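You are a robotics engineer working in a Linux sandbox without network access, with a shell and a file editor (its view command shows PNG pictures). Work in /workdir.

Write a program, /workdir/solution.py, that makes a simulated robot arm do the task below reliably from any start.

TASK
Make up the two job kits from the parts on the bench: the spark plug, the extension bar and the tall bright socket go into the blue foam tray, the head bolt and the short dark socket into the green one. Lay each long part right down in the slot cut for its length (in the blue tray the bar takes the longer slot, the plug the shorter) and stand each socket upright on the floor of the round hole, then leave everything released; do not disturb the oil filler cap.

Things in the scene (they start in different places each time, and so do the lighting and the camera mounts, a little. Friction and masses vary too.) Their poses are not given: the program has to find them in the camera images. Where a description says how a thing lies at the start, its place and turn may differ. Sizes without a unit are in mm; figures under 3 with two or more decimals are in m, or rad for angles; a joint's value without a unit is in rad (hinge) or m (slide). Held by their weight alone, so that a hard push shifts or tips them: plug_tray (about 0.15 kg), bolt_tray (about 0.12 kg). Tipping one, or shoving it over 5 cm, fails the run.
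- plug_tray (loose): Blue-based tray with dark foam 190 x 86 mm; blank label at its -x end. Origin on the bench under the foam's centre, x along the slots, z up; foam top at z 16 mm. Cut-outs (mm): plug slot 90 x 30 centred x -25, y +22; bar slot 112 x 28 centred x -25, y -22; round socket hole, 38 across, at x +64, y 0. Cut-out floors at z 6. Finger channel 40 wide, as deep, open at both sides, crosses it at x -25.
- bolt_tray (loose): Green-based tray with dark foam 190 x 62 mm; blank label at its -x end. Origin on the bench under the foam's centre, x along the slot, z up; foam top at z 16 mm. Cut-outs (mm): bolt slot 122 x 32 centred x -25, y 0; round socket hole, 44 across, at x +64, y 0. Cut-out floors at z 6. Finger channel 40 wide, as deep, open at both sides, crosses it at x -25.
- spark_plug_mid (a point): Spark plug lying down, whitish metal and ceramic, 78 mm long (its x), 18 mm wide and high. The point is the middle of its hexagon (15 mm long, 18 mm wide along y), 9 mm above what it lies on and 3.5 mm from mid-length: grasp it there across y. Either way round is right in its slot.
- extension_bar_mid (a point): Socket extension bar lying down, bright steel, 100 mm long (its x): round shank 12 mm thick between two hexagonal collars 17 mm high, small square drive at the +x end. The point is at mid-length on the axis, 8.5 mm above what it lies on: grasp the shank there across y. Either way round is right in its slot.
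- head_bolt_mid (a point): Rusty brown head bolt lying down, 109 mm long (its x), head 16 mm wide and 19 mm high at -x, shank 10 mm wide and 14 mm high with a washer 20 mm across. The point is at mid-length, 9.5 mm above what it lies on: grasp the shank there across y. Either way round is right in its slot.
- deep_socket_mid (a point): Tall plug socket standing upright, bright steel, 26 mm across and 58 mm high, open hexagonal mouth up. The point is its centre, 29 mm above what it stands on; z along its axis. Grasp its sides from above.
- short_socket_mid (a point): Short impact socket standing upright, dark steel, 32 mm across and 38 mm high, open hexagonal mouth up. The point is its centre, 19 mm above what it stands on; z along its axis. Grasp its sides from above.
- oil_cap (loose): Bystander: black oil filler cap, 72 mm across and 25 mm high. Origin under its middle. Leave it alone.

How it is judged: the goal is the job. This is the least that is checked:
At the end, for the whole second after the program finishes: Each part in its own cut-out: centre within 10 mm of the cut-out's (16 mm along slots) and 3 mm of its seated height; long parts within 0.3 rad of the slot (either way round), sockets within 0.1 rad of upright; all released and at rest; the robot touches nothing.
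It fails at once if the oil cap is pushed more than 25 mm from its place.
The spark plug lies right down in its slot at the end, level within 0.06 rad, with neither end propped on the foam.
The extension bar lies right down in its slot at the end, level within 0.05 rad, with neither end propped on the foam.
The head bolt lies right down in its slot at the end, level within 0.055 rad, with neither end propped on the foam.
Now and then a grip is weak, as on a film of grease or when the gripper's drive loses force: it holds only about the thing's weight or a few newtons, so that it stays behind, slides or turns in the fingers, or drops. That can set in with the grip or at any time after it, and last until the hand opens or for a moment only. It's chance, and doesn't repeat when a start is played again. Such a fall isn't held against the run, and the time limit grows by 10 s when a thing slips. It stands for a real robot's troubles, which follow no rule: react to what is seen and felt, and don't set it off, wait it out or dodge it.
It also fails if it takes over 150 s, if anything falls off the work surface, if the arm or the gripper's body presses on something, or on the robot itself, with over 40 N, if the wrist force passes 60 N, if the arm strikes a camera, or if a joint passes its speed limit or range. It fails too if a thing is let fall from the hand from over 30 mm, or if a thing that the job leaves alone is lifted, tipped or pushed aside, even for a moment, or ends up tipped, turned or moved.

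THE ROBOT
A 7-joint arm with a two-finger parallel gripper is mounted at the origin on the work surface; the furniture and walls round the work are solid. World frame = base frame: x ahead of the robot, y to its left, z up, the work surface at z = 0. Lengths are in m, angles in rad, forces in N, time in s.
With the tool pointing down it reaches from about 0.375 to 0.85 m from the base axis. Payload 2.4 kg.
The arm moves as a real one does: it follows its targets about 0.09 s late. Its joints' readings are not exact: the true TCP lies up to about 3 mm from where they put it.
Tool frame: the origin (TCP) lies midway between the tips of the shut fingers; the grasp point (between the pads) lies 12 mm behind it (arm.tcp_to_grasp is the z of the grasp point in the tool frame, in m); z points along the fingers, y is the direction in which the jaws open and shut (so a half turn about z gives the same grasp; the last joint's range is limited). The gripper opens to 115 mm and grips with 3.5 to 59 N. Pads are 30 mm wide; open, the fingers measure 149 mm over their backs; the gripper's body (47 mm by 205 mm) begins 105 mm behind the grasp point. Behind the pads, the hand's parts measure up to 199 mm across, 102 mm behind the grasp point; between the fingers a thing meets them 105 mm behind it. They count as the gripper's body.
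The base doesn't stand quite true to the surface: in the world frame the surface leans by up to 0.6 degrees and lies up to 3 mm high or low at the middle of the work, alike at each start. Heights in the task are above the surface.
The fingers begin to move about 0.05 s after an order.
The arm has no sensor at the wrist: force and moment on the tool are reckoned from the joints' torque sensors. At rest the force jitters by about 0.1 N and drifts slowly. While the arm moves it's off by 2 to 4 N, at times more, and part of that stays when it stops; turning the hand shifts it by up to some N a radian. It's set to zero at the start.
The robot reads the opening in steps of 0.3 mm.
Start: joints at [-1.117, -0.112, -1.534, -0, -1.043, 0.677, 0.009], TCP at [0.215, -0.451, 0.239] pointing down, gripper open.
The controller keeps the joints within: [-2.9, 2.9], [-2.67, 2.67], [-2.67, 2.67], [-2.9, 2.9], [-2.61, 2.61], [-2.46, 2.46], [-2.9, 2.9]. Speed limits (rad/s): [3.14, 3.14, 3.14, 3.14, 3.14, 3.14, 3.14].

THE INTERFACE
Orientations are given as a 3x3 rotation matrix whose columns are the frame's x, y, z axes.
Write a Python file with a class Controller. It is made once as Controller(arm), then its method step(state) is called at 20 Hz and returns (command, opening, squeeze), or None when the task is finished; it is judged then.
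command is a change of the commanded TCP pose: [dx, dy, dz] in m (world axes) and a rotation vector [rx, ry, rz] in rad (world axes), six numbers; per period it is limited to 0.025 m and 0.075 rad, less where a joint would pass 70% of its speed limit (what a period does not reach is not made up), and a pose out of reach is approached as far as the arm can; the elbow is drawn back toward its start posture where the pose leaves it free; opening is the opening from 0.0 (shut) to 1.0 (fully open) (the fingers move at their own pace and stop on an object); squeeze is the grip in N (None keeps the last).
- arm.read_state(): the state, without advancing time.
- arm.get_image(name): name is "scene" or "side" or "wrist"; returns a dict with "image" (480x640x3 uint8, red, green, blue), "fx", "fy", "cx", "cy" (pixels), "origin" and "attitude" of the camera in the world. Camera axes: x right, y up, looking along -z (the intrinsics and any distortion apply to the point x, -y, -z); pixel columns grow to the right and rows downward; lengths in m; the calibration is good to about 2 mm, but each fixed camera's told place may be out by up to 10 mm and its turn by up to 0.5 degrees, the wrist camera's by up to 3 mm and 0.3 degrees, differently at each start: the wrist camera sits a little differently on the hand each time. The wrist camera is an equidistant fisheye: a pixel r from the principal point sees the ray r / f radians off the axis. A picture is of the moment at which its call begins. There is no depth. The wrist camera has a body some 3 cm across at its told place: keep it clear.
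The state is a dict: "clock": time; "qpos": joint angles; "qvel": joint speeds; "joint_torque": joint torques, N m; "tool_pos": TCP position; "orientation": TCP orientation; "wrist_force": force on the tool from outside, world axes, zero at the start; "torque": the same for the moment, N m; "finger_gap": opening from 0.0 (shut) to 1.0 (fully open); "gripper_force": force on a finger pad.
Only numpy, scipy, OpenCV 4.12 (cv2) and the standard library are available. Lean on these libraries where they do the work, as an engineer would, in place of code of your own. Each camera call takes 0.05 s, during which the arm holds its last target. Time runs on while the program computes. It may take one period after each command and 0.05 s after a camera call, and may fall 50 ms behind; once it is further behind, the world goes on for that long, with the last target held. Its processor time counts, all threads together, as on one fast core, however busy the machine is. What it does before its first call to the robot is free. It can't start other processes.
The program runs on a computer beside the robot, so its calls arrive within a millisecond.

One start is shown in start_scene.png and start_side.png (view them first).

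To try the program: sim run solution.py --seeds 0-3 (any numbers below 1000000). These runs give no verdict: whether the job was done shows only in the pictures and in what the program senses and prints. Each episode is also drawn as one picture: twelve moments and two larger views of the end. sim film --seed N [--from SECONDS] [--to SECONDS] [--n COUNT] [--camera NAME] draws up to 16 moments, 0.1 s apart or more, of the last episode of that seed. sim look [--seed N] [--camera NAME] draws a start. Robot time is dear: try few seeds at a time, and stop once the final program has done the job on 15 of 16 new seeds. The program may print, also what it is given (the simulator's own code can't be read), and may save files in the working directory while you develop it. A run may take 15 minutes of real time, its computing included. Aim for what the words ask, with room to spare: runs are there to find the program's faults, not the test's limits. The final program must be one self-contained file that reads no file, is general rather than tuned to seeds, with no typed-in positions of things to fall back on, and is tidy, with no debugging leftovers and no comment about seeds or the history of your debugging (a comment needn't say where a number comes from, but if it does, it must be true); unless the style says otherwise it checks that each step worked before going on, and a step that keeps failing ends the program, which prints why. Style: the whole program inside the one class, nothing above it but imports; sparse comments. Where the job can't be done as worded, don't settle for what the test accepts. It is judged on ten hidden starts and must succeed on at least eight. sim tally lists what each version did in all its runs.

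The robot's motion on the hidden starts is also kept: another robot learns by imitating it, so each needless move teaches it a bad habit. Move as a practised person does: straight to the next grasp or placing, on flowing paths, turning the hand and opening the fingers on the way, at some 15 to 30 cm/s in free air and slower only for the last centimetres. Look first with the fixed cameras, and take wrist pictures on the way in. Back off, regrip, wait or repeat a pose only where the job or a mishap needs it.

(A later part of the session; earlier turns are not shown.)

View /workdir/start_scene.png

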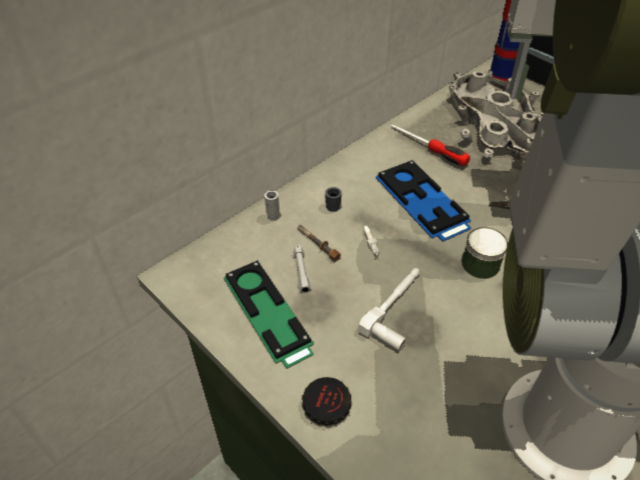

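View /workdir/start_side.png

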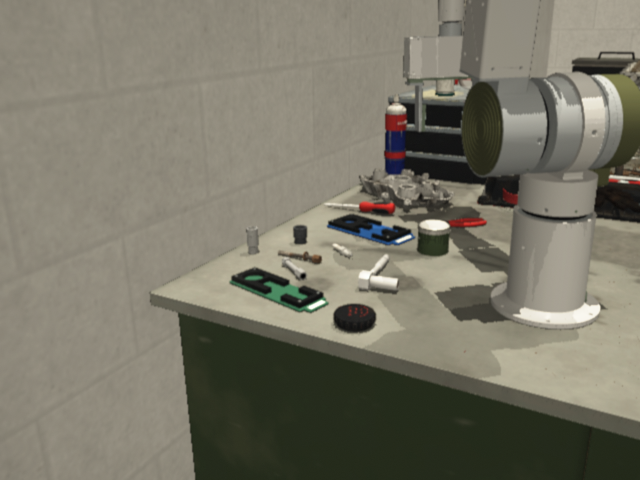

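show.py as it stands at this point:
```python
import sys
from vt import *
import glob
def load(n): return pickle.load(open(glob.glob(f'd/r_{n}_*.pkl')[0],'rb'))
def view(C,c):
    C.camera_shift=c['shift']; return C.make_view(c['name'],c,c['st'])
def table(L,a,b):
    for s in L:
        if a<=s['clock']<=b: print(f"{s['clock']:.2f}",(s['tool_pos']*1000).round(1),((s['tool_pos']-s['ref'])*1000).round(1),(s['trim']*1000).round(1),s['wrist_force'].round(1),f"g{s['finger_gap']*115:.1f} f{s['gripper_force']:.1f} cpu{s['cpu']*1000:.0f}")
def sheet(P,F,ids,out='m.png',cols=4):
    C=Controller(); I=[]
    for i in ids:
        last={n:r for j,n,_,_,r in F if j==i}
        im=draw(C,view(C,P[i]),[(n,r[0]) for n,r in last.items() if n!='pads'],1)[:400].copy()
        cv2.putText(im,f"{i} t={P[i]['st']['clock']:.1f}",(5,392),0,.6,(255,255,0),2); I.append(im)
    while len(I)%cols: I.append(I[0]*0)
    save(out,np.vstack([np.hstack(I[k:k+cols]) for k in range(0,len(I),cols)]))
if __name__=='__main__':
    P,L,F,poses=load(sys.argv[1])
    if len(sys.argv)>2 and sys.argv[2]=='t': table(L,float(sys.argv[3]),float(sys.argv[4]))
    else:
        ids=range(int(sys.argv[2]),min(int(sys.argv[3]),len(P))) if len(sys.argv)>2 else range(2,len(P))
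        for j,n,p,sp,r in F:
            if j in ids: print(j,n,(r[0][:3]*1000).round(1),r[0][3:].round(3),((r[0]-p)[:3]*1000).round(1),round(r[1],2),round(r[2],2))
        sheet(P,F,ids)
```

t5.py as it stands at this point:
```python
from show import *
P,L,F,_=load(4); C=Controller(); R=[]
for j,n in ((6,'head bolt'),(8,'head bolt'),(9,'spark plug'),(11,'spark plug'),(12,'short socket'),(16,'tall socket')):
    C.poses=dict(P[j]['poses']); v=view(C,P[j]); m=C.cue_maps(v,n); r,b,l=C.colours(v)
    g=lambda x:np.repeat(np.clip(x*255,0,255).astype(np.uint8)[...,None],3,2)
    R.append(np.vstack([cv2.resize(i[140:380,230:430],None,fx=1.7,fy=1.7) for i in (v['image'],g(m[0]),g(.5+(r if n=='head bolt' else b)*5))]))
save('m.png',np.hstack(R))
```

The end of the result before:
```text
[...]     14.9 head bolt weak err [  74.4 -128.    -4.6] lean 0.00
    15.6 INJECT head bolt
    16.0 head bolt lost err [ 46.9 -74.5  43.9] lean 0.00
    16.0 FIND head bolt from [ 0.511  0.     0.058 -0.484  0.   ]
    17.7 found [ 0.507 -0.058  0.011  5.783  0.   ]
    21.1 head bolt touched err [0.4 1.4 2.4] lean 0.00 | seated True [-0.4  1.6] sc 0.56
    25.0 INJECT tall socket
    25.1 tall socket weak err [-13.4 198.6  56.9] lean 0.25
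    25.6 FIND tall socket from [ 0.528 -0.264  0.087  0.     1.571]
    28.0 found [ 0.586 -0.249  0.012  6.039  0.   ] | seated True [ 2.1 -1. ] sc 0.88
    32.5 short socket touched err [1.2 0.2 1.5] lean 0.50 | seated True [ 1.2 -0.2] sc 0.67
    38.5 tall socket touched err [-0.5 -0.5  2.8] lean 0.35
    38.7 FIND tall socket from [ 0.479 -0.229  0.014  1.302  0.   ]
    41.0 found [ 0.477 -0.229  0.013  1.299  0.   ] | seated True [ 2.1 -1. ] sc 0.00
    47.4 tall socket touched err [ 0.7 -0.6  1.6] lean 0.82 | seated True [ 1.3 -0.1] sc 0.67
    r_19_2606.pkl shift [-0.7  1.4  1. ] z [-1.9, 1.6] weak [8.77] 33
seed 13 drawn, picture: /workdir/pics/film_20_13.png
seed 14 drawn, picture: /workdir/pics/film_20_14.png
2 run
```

```bash
cd /workdir; sim film --seed 14 --from 25 --to 49.8 --n 16 --camera scene; python3 show.py 19 18 40 | awk '$1!=p||$2!=q{print} {p=$1;q=$2}' | grep -v -e blue -e green | head -50; python3 show.py 18 t 23.3 25.7 | cut -c1-120
```

View /workdir/m.png

```text
picture: /workdir/pics/part_0_14.png
18 tall socket [ 484.1 -378.    28.2] [0.    1.571] [2.1 5.  0. ] 0.2 1.0
19 tall socket [ 586.2 -249.4   12.4] [6.039 0.   ] [-0. -0.  0.] 0.62 1.0
19 short socket [ 569.4 -215.    18.6] [0.    1.571] [-1.8 -1.2  0. ] 0.54 1.0
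19 spark plug [ 381.  -343.4   13.1] [-0.415  0.   ] [-1.9  0.4  0. ] 0.88 0.34
20 short socket [ 569.5 -217.    18.6] [0.    1.571] [ 0.1 -2.   0. ] 0.48 1.0
21 short socket [580.8  40.9  57.5] [-0.868  1.569] [ 0.1 -0.1  0. ] 0.57 1.0
22 short socket [580.7  41.2  26.6] [0.    1.571] [0.1 0.  0. ] 0.67 1.0
23 tall socket [ 586.1 -250.3   12.4] [6.038 0.   ] [-0.1 -0.9  0. ] 0.6 1.0
25 tall socket [ 462.6 -334.9   28.3] [0.    1.571] [-7.4 -2.9  0. ] 0.03 0.42
26 tall socket [ 477.1 -228.8   12.5] [1.299 0.   ] [-0.  -0.2  0. ] 0.62 1.0
26 spark plug [ 382.8 -343.8   13.1] [-0.425  0.   ] [0. 0. 0.] 0.0 0.23
27 tall socket [ 476.7 -233.4   12.5] [1.294 0.   ] [-0.3 -4.5  0. ] 0.51 1.0
28 tall socket [ 448.6 -398.7   67.6] [0.346 1.546] [-1.3 -0.5  0. ] 0.64 1.0
29 tall socket [ 454.7 -399.1   33.1] [0.    1.571] [ 0.3 -0.2  0. ] 0.67 1.0
23.31 [ 480.9 -267.3   54.7] [10.7 34.8  3.3] [0. 0. 0.] [ 1.8  0.4 -0.6] g25.2 f35.0 cpu0
23.36 [ 476.6 -280.1   54.3] [10.2 35.   2.9] [0. 0. 0.] [1.4 0.6 0.1] g25.2 f35.0 cpu0
23.41 [ 472.8 -293.1   54.1] [10.  34.6  2.7] [0. 0. 0.] [ 1.3  0.4 -0.8] g25.2 f35.0 cpu0
23.46 [ 469.2 -306.3   54.2] [ 9.7 33.1  2.8] [0. 0. 0.] [1.4 0.8 0.3] g25.2 f35.0 cpu0
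23.51 [ 465.6 -319.3   54.2] [ 8.2 27.7  2.8] [0. 0. 0.] [2.  1.1 0.3] g27.3 f0.0 cpu0
23.56 [ 462.2 -331.8   54.3] [ 6.2 20.2  2.9] [0. 0. 0.] [ 2.2 -1.4  5.1] g28.1 f2.6 cpu0
23.61 [ 459.  -342.8   54.2] [ 4.  12.3  2.8] [0. 0. 0.] [ 1.9 -2.4  0.3] g29.6 f0.0 cpu0
23.66 [ 456.6 -350.1   53.9] [2.1 7.2 2.5] [0. 0. 0.] [ 0.3 -1.9 -0.2] g30.9 f0.1 cpu0
23.71 [ 455.3 -354.    53.3] [1.2 4.6 1.9] [0. 0. 0.] [ 1.6 -0.8 -0.1] g28.6 f0.1 cpu0
23.76 [ 454.7 -356.5   52.8] [0.8 3.  1.4] [0. 0. 0.] [1.7 1.  2.1] g26.2 f33.9 cpu0
23.81 [ 454.3 -358.2   52.8] [0.5 1.3 1.4] [0. 0. 0.] [1.  0.3 2. ] g26.2 f33.9 cpu0
23.86 [ 454.2 -359.2   52.6] [0.3 0.3 1.2] [0. 0. 0.] [0.8 0.9 4. ] g26.2 f33.9 cpu0
23.91 [ 454.1 -359.5   52.5] [ 0.3 -0.   1. ] [0. 0. 0.] [0.4 0.8 5.2] g26.2 f34.0 cpu25
24.01 [ 454.3 -359.6   52.5] [ 0.4 -0.1  0.1] [0. 0. 0.] [-0.1  0.8  6.6] g26.2 f34.0 cpu0
24.06 [ 454.2 -359.6   52.5] [ 0.4 -0.1 -1.4] [0. 0. 0.] [-0.1  1.   6.2] g26.2 f34.0 cpu1
24.11 [ 454.3 -359.6   52.5] [ 0.4 -0.1 -2.9] [0. 0. 0.] [-0.1  0.7  4.7] g26.2 f34.0 cpu0
24.16 [ 454.3 -359.6   52.7] [ 0.5 -0.1 -4.5] [0. 0. 0.] [0.1 0.7 1.8] g26.2 f33.9 cpu0
24.21 [ 454.3 -359.7   52.9] [ 0.5 -0.2 -7.2] [0. 0. 0.] [ 0.7  0.  -0.9] g26.2 f33.8 cpu1
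24.26 [ 454.3 -359.7   53.4] [  0.5  -0.2 -11.4] [0. 0. 0.] [ 0.9 -0.4 -1.7] g26.2 f33.7 cpu0
24.31 [ 453.7 -359.3   54.4] [ -0.2   0.2 -16.3] [0. 0. 0.] [ 1.7 -1.  -1.9] g26.2 f33.7 cpu1
24.36 [ 452.3 -358.6   57.1] [ -1.4   1.1 -19.6] [0. 0. 0.] [ 1.2 -1.4 -3. ] g26.2 f33.7 cpu0
24.41 [ 451.7 -358.3   62.2] [ -1.1   2.7 -19.1] [0. 0. 0.] [ 0.5 -0.9 -2.7] g26.2 f33.7 cpu0
24.46 [ 452.7 -359.3   69.4] [  1.5   4.5 -14.7] [0. 0. 0.] [ 1.3 -1.1 -1.9] g26.2 f33.7 cpu1
24.51 [ 454.5 -361.3   76.8] [ 5.6  5.9 -8.1] [0. 0. 0.] [ 3.5 -0.6 -0.3] g26.2 f33.7 cpu0
24.56 [ 454.7 -363.3   83.1] [ 7.6  6.8 -1.9] [0. 0. 0.] [ 3.8  0.9 -0.7] g26.2 f33.7 cpu0
24.61 [ 453.6 -367.1   87.7] [7.8 4.9 3.3] [0. 0. 0.] [ 1.8  1.  -0.9] g26.2 f33.7 cpu0
24.66 [ 451.5 -371.8   89.7] [5.7 0.3 8.8] [0. 0. 0.] [ 3.7 -0.6  0.4] g26.2 f33.7 cpu12
24.76 [ 444.3 -373.5   86.8] [-1.5 -1.4 10.2] [0. 0. 0.] [-1.3 -1.  -0.6] g26.2 f33.7 cpu23
24.81 [ 444.3 -373.    84.6] [-1.4 -1.  13.1] [0. 0. 0.] [ 0.4 -0.8 -0.6] g26.2 f33.7 cpu0
24.86 [ 445.  -372.5   82. ] [-0.8 -0.5 15.8] [0. 0. 0.] [ 0.2 -0.4 -0.5] g26.2 f33.7 cpu0
24.91 [ 446.  -373.4   78.5] [ 0.2 -1.4 16.8] [0. 0. 0.] [ 0.8 -0.5  0.3] g26.2 f33.7 cpu1
24.96 [ 446.6 -374.4   73. ] [ 0.8 -2.3 14.5] [0. 0. 0.] [ 1.6 -0.6  1.3] g26.2 f33.7 cpu1
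25.01 [ 445.7 -373.3   66.4] [-0.1 -1.3 10. ] [0. 0. 0.] [ 1.5 -1.   0.8] g26.2 f33.7 cpu0
25.06 [ 444.2 -371.9   60.4] [-1.6  0.2  5.7] [0. 0. 0.] [ 1.7 -0.1 -0.1] g26.2 f33.7 cpu1
25.11 [ 443.3 -371.5   56.4] [-2.5  0.6  3.6] [0. 0. 0.] [ 1.6 -0.9 -2.1] g26.2 f33.7 cpu0
25.16 [ 443.8 -371.9   54.4] [-2.   0.2  3.7] [0. 0. 0.] [ 1.2 -1.1  0.1] g26.2 f33.7 cpu0
25.21 [ 445.  -372.7   53.4] [-0.8 -0.7  5.1] [0. 0. 0.] [ 1.  -0.9  1. ] g26.2 f33.7 cpu0
25.26 [ 445.8 -373.7   52.2] [ 0.  -1.6  6.3] [0. 0. 0.] [ 2.2 -1.5  1.2] g26.2 f33.7 cpu0
25.31 [ 446.  -374.    50.3] [ 0.2 -1.9  6.6] [0. 0. 0.] [ 1.9 -1.   1.6] g26.2 f33.7 cpu0
25.36 [ 445.8 -373.5   47.7] [-0.  -1.5  6. ] [0. 0. 0.] [ 0.9 -0.3  0.8] g26.2 f33.7 cpu0
25.41 [ 445.4 -373.1   45. ] [-0.4 -1.   4.9] [0. 0. 0.] [ 1.8 -0.9  0.4] g26.2 f33.7 cpu0
25.46 [ 445.6 -373.    42.9] [-0.2 -1.  -1. ] [0. 0. 0.] [ 1.4  1.4 14.9] g26.2 f34.2 cpu0
25.51 [ 447.  -374.1   42.9] [ 1.2 -2.  -1. ] [0. 0. 0.] [ 0.9 -0.3 11.9] g26.2 f34.1 cpu0
25.56 [ 447.  -374.    42.9] [ 1.2 -2.  -1. ] [0. 0. 0.] [ 1.2  0.2 11.8] g26.2 f34.1 cpu0
25.61 [ 446.7 -374.1   42.4] [ 0.9 -2.1 -1.5] [0. 0. 0.] [ 2.4 -1.2  2.5] g29.1 f0.0 cpu0
25.66 [ 445.3 -372.7   40.7] [-0.5 -0.7 -3.3] [0. 0. 0.] [ 2.3 -0.8  0.5] g33.3 f0.0 cpu29
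```

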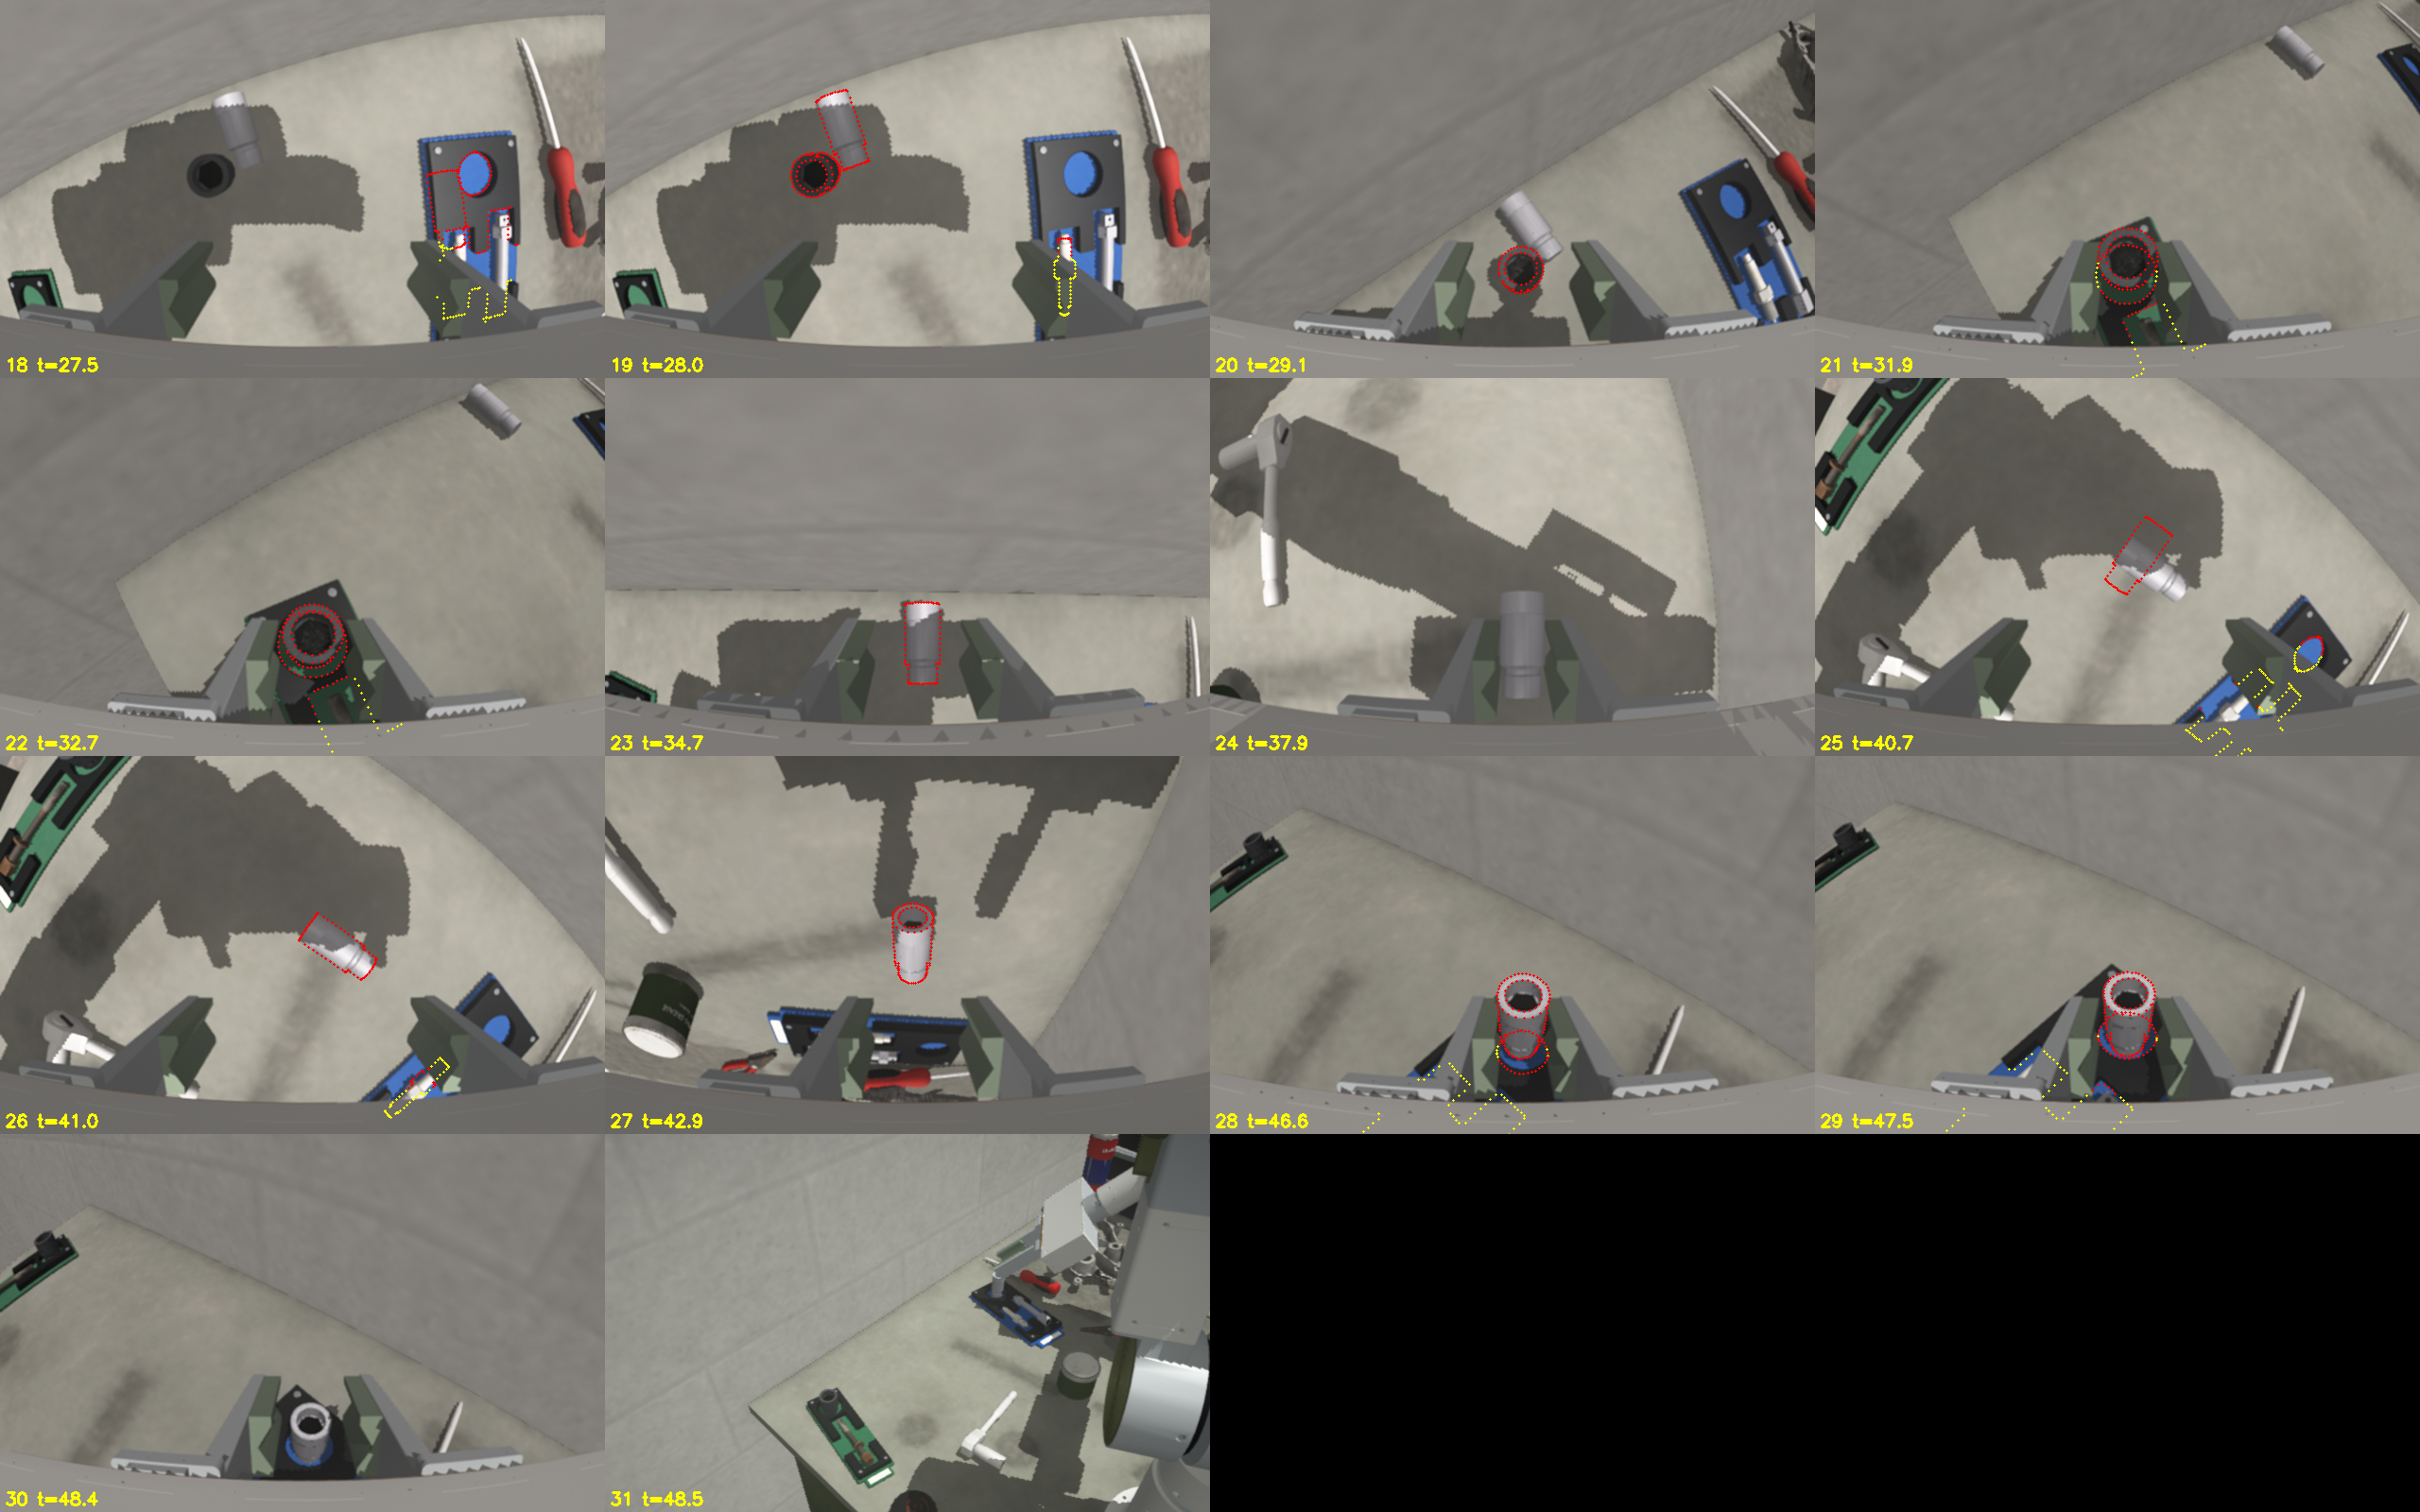

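```bash
cd /workdir; cat > kin.py <<'E'
from show import *
Q=[];X=[]
for r in range(5,20):
    P,L,F,_=load(r); Q+=[l['qpos'] for l in L]; X+=[l['tool_pos'] for l in L]
Q=np.array(Q);X=np.array(X); print(Q.min(0),Q.max(0))
m=abs(Q[:,3])<.03; q=Q[m];x=X[m]
r=x[:,0]*np.cos(q[:,0])+x[:,1]*np.sin(q[:,0]); lat=-x[:,0]*np.sin(q[:,0])+x[:,1]*np.cos(q[:,0]); print(lat.mean(),lat.std())
a=np.c_[q[:,1],q[:,1]-q[:,2],q[:,1]-q[:,2]-q[:,4],q[:,1]-q[:,2]-q[:,4]+q[:,5]]
A=np.block([[np.sin(a),np.ones((len(a),1)),np.zeros((len(a),1))],[np.cos(a),np.zeros((len(a),1)),np.ones((len(a),1))]]); b=np.r_[r,x[:,2]]
w=np.linalg.lstsq(A,b)[0]; print(w,(A@w-b).std())
P,L,F,_=load(19)
for l in L:
    if any(abs(l['clock']-t)<.026 for t in (32.5,38.5,44,47.4)): print(l['qpos'],l['tool_pos'],l['orientation'][:,2])
P,L,F,_=load(9)
for l in L:
    if any(abs(l['clock']-t)<.026 for t in (5.2,18.6)): print(l['qpos'],l['tool_pos'],l['orientation'][:,2])
E
python3 kin.py; sim film --seed 14 --from 41 --to 48 --n 8 --camera side
```

```text
[-1.3352 -0.3182 -2.0659 -0.6824 -1.0923  0.1115 -2.0999] [ 0.47    0.3623 -1.4736  0.8703 -0.6934  0.677   1.5874]
-0.0046510627847844346 0.0029880327823554854
[ 0.3241  0.4574  0.1339  0.3696 -0.      0.3225] 8.388266825388434e-05
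[ 0.4684  0.0619 -1.9329 -0.5549 -0.7728  0.3184  1.5866] [0.5793 0.0424 0.0298] [ 0.3095 -0.3672 -0.8771]
[ 0.4686  0.0626 -1.9325 -0.5562 -0.7729  0.3179  1.5873] [0.5797 0.0422 0.0298] [ 0.3102 -0.3679 -0.8766]
[-0.7154  0.2685 -1.6438  0.3208 -0.8601  0.5353 -2.0993] [ 0.4791 -0.2267  0.0097] [ 0.0914  0.3318 -0.9389]
[-0.7153  0.2689 -1.6435  0.3209 -0.8599  0.5359 -2.0998] [ 0.4791 -0.2266  0.0097] [ 0.0912  0.3322 -0.9388]
[ 0.1382  0.3623 -1.7554 -0.6824 -0.8789  0.5443 -0.9105] [ 0.4779 -0.2324  0.0133] [-0.185  -0.6555 -0.7321]
[-1.3322  0.2848 -1.8277  0.8703 -0.8395  0.4348 -2.0388] [ 0.4549 -0.3987  0.0345] [ 0.6945  0.2383 -0.6789]
[-0.642   0.1092 -1.7827  0.0002 -0.839   0.4092 -0.0657] [ 0.4166 -0.3168  0.0079] [ 0.0013 -0.0007 -1.    ]
[ 0.148  -0.0438 -1.968  -0.1796 -0.7369  0.1626  0.5073] [0.5995 0.0167 0.0267] [ 0.3341 -0.0916 -0.9381]
picture: /workdir/pics/part_1_14.png
```

```bash
cd /workdir; cat > t5.py <<'E'
from show import *
C=Controller(); R=[]; S=[]
for run in range(5,20):
    P,L,F,_=load(run); done=set()
    for j,n,p,sp,r in F:
        if j>1 and n in('spark plug','head bolt') and (j,n) not in done and P[j]['held']!=n and sp[0]<.015 and sp[0]>.007:
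            done.add((j,n)); C.poses=dict(P[j]['poses']); v=view(C,P[j]); q,s,f=C.fit(v,n,p,sp)
            if f>.5: S.append((s,run,j,n,v,q,C.filled(v,n,q)))
S.sort(key=lambda x:x[0])
for s,run,j,n,v,q,fl in S[:6]:
    print(round(s,2),run,j,n,round(fl,2)); m=C.cue_maps(v,n); r,b,l=C.colours(v)
    g=lambda x:np.repeat(np.clip(x*255,0,255).astype(np.uint8)[...,None],3,2)
    R.append(np.vstack([cv2.resize(i[140:380,230:430],None,fx=1.7,fy=1.7) for i in (draw(C,v,[(n,q)],1),g(m[0]),g(.5+(r if n=='head bolt' else b)*5))]))
save('m.png',np.hstack(R))
E
python3 t5.py
```

View /workdir/m.png

```text
0.19 10 6 spark plug 0.6
0.31 11 3 spark plug 0.73
0.38 11 5 spark plug 0.41
0.39 18 9 head bolt 0.62
0.4 15 5 head bolt 0.56
0.41 14 3 head bolt 1.0
```

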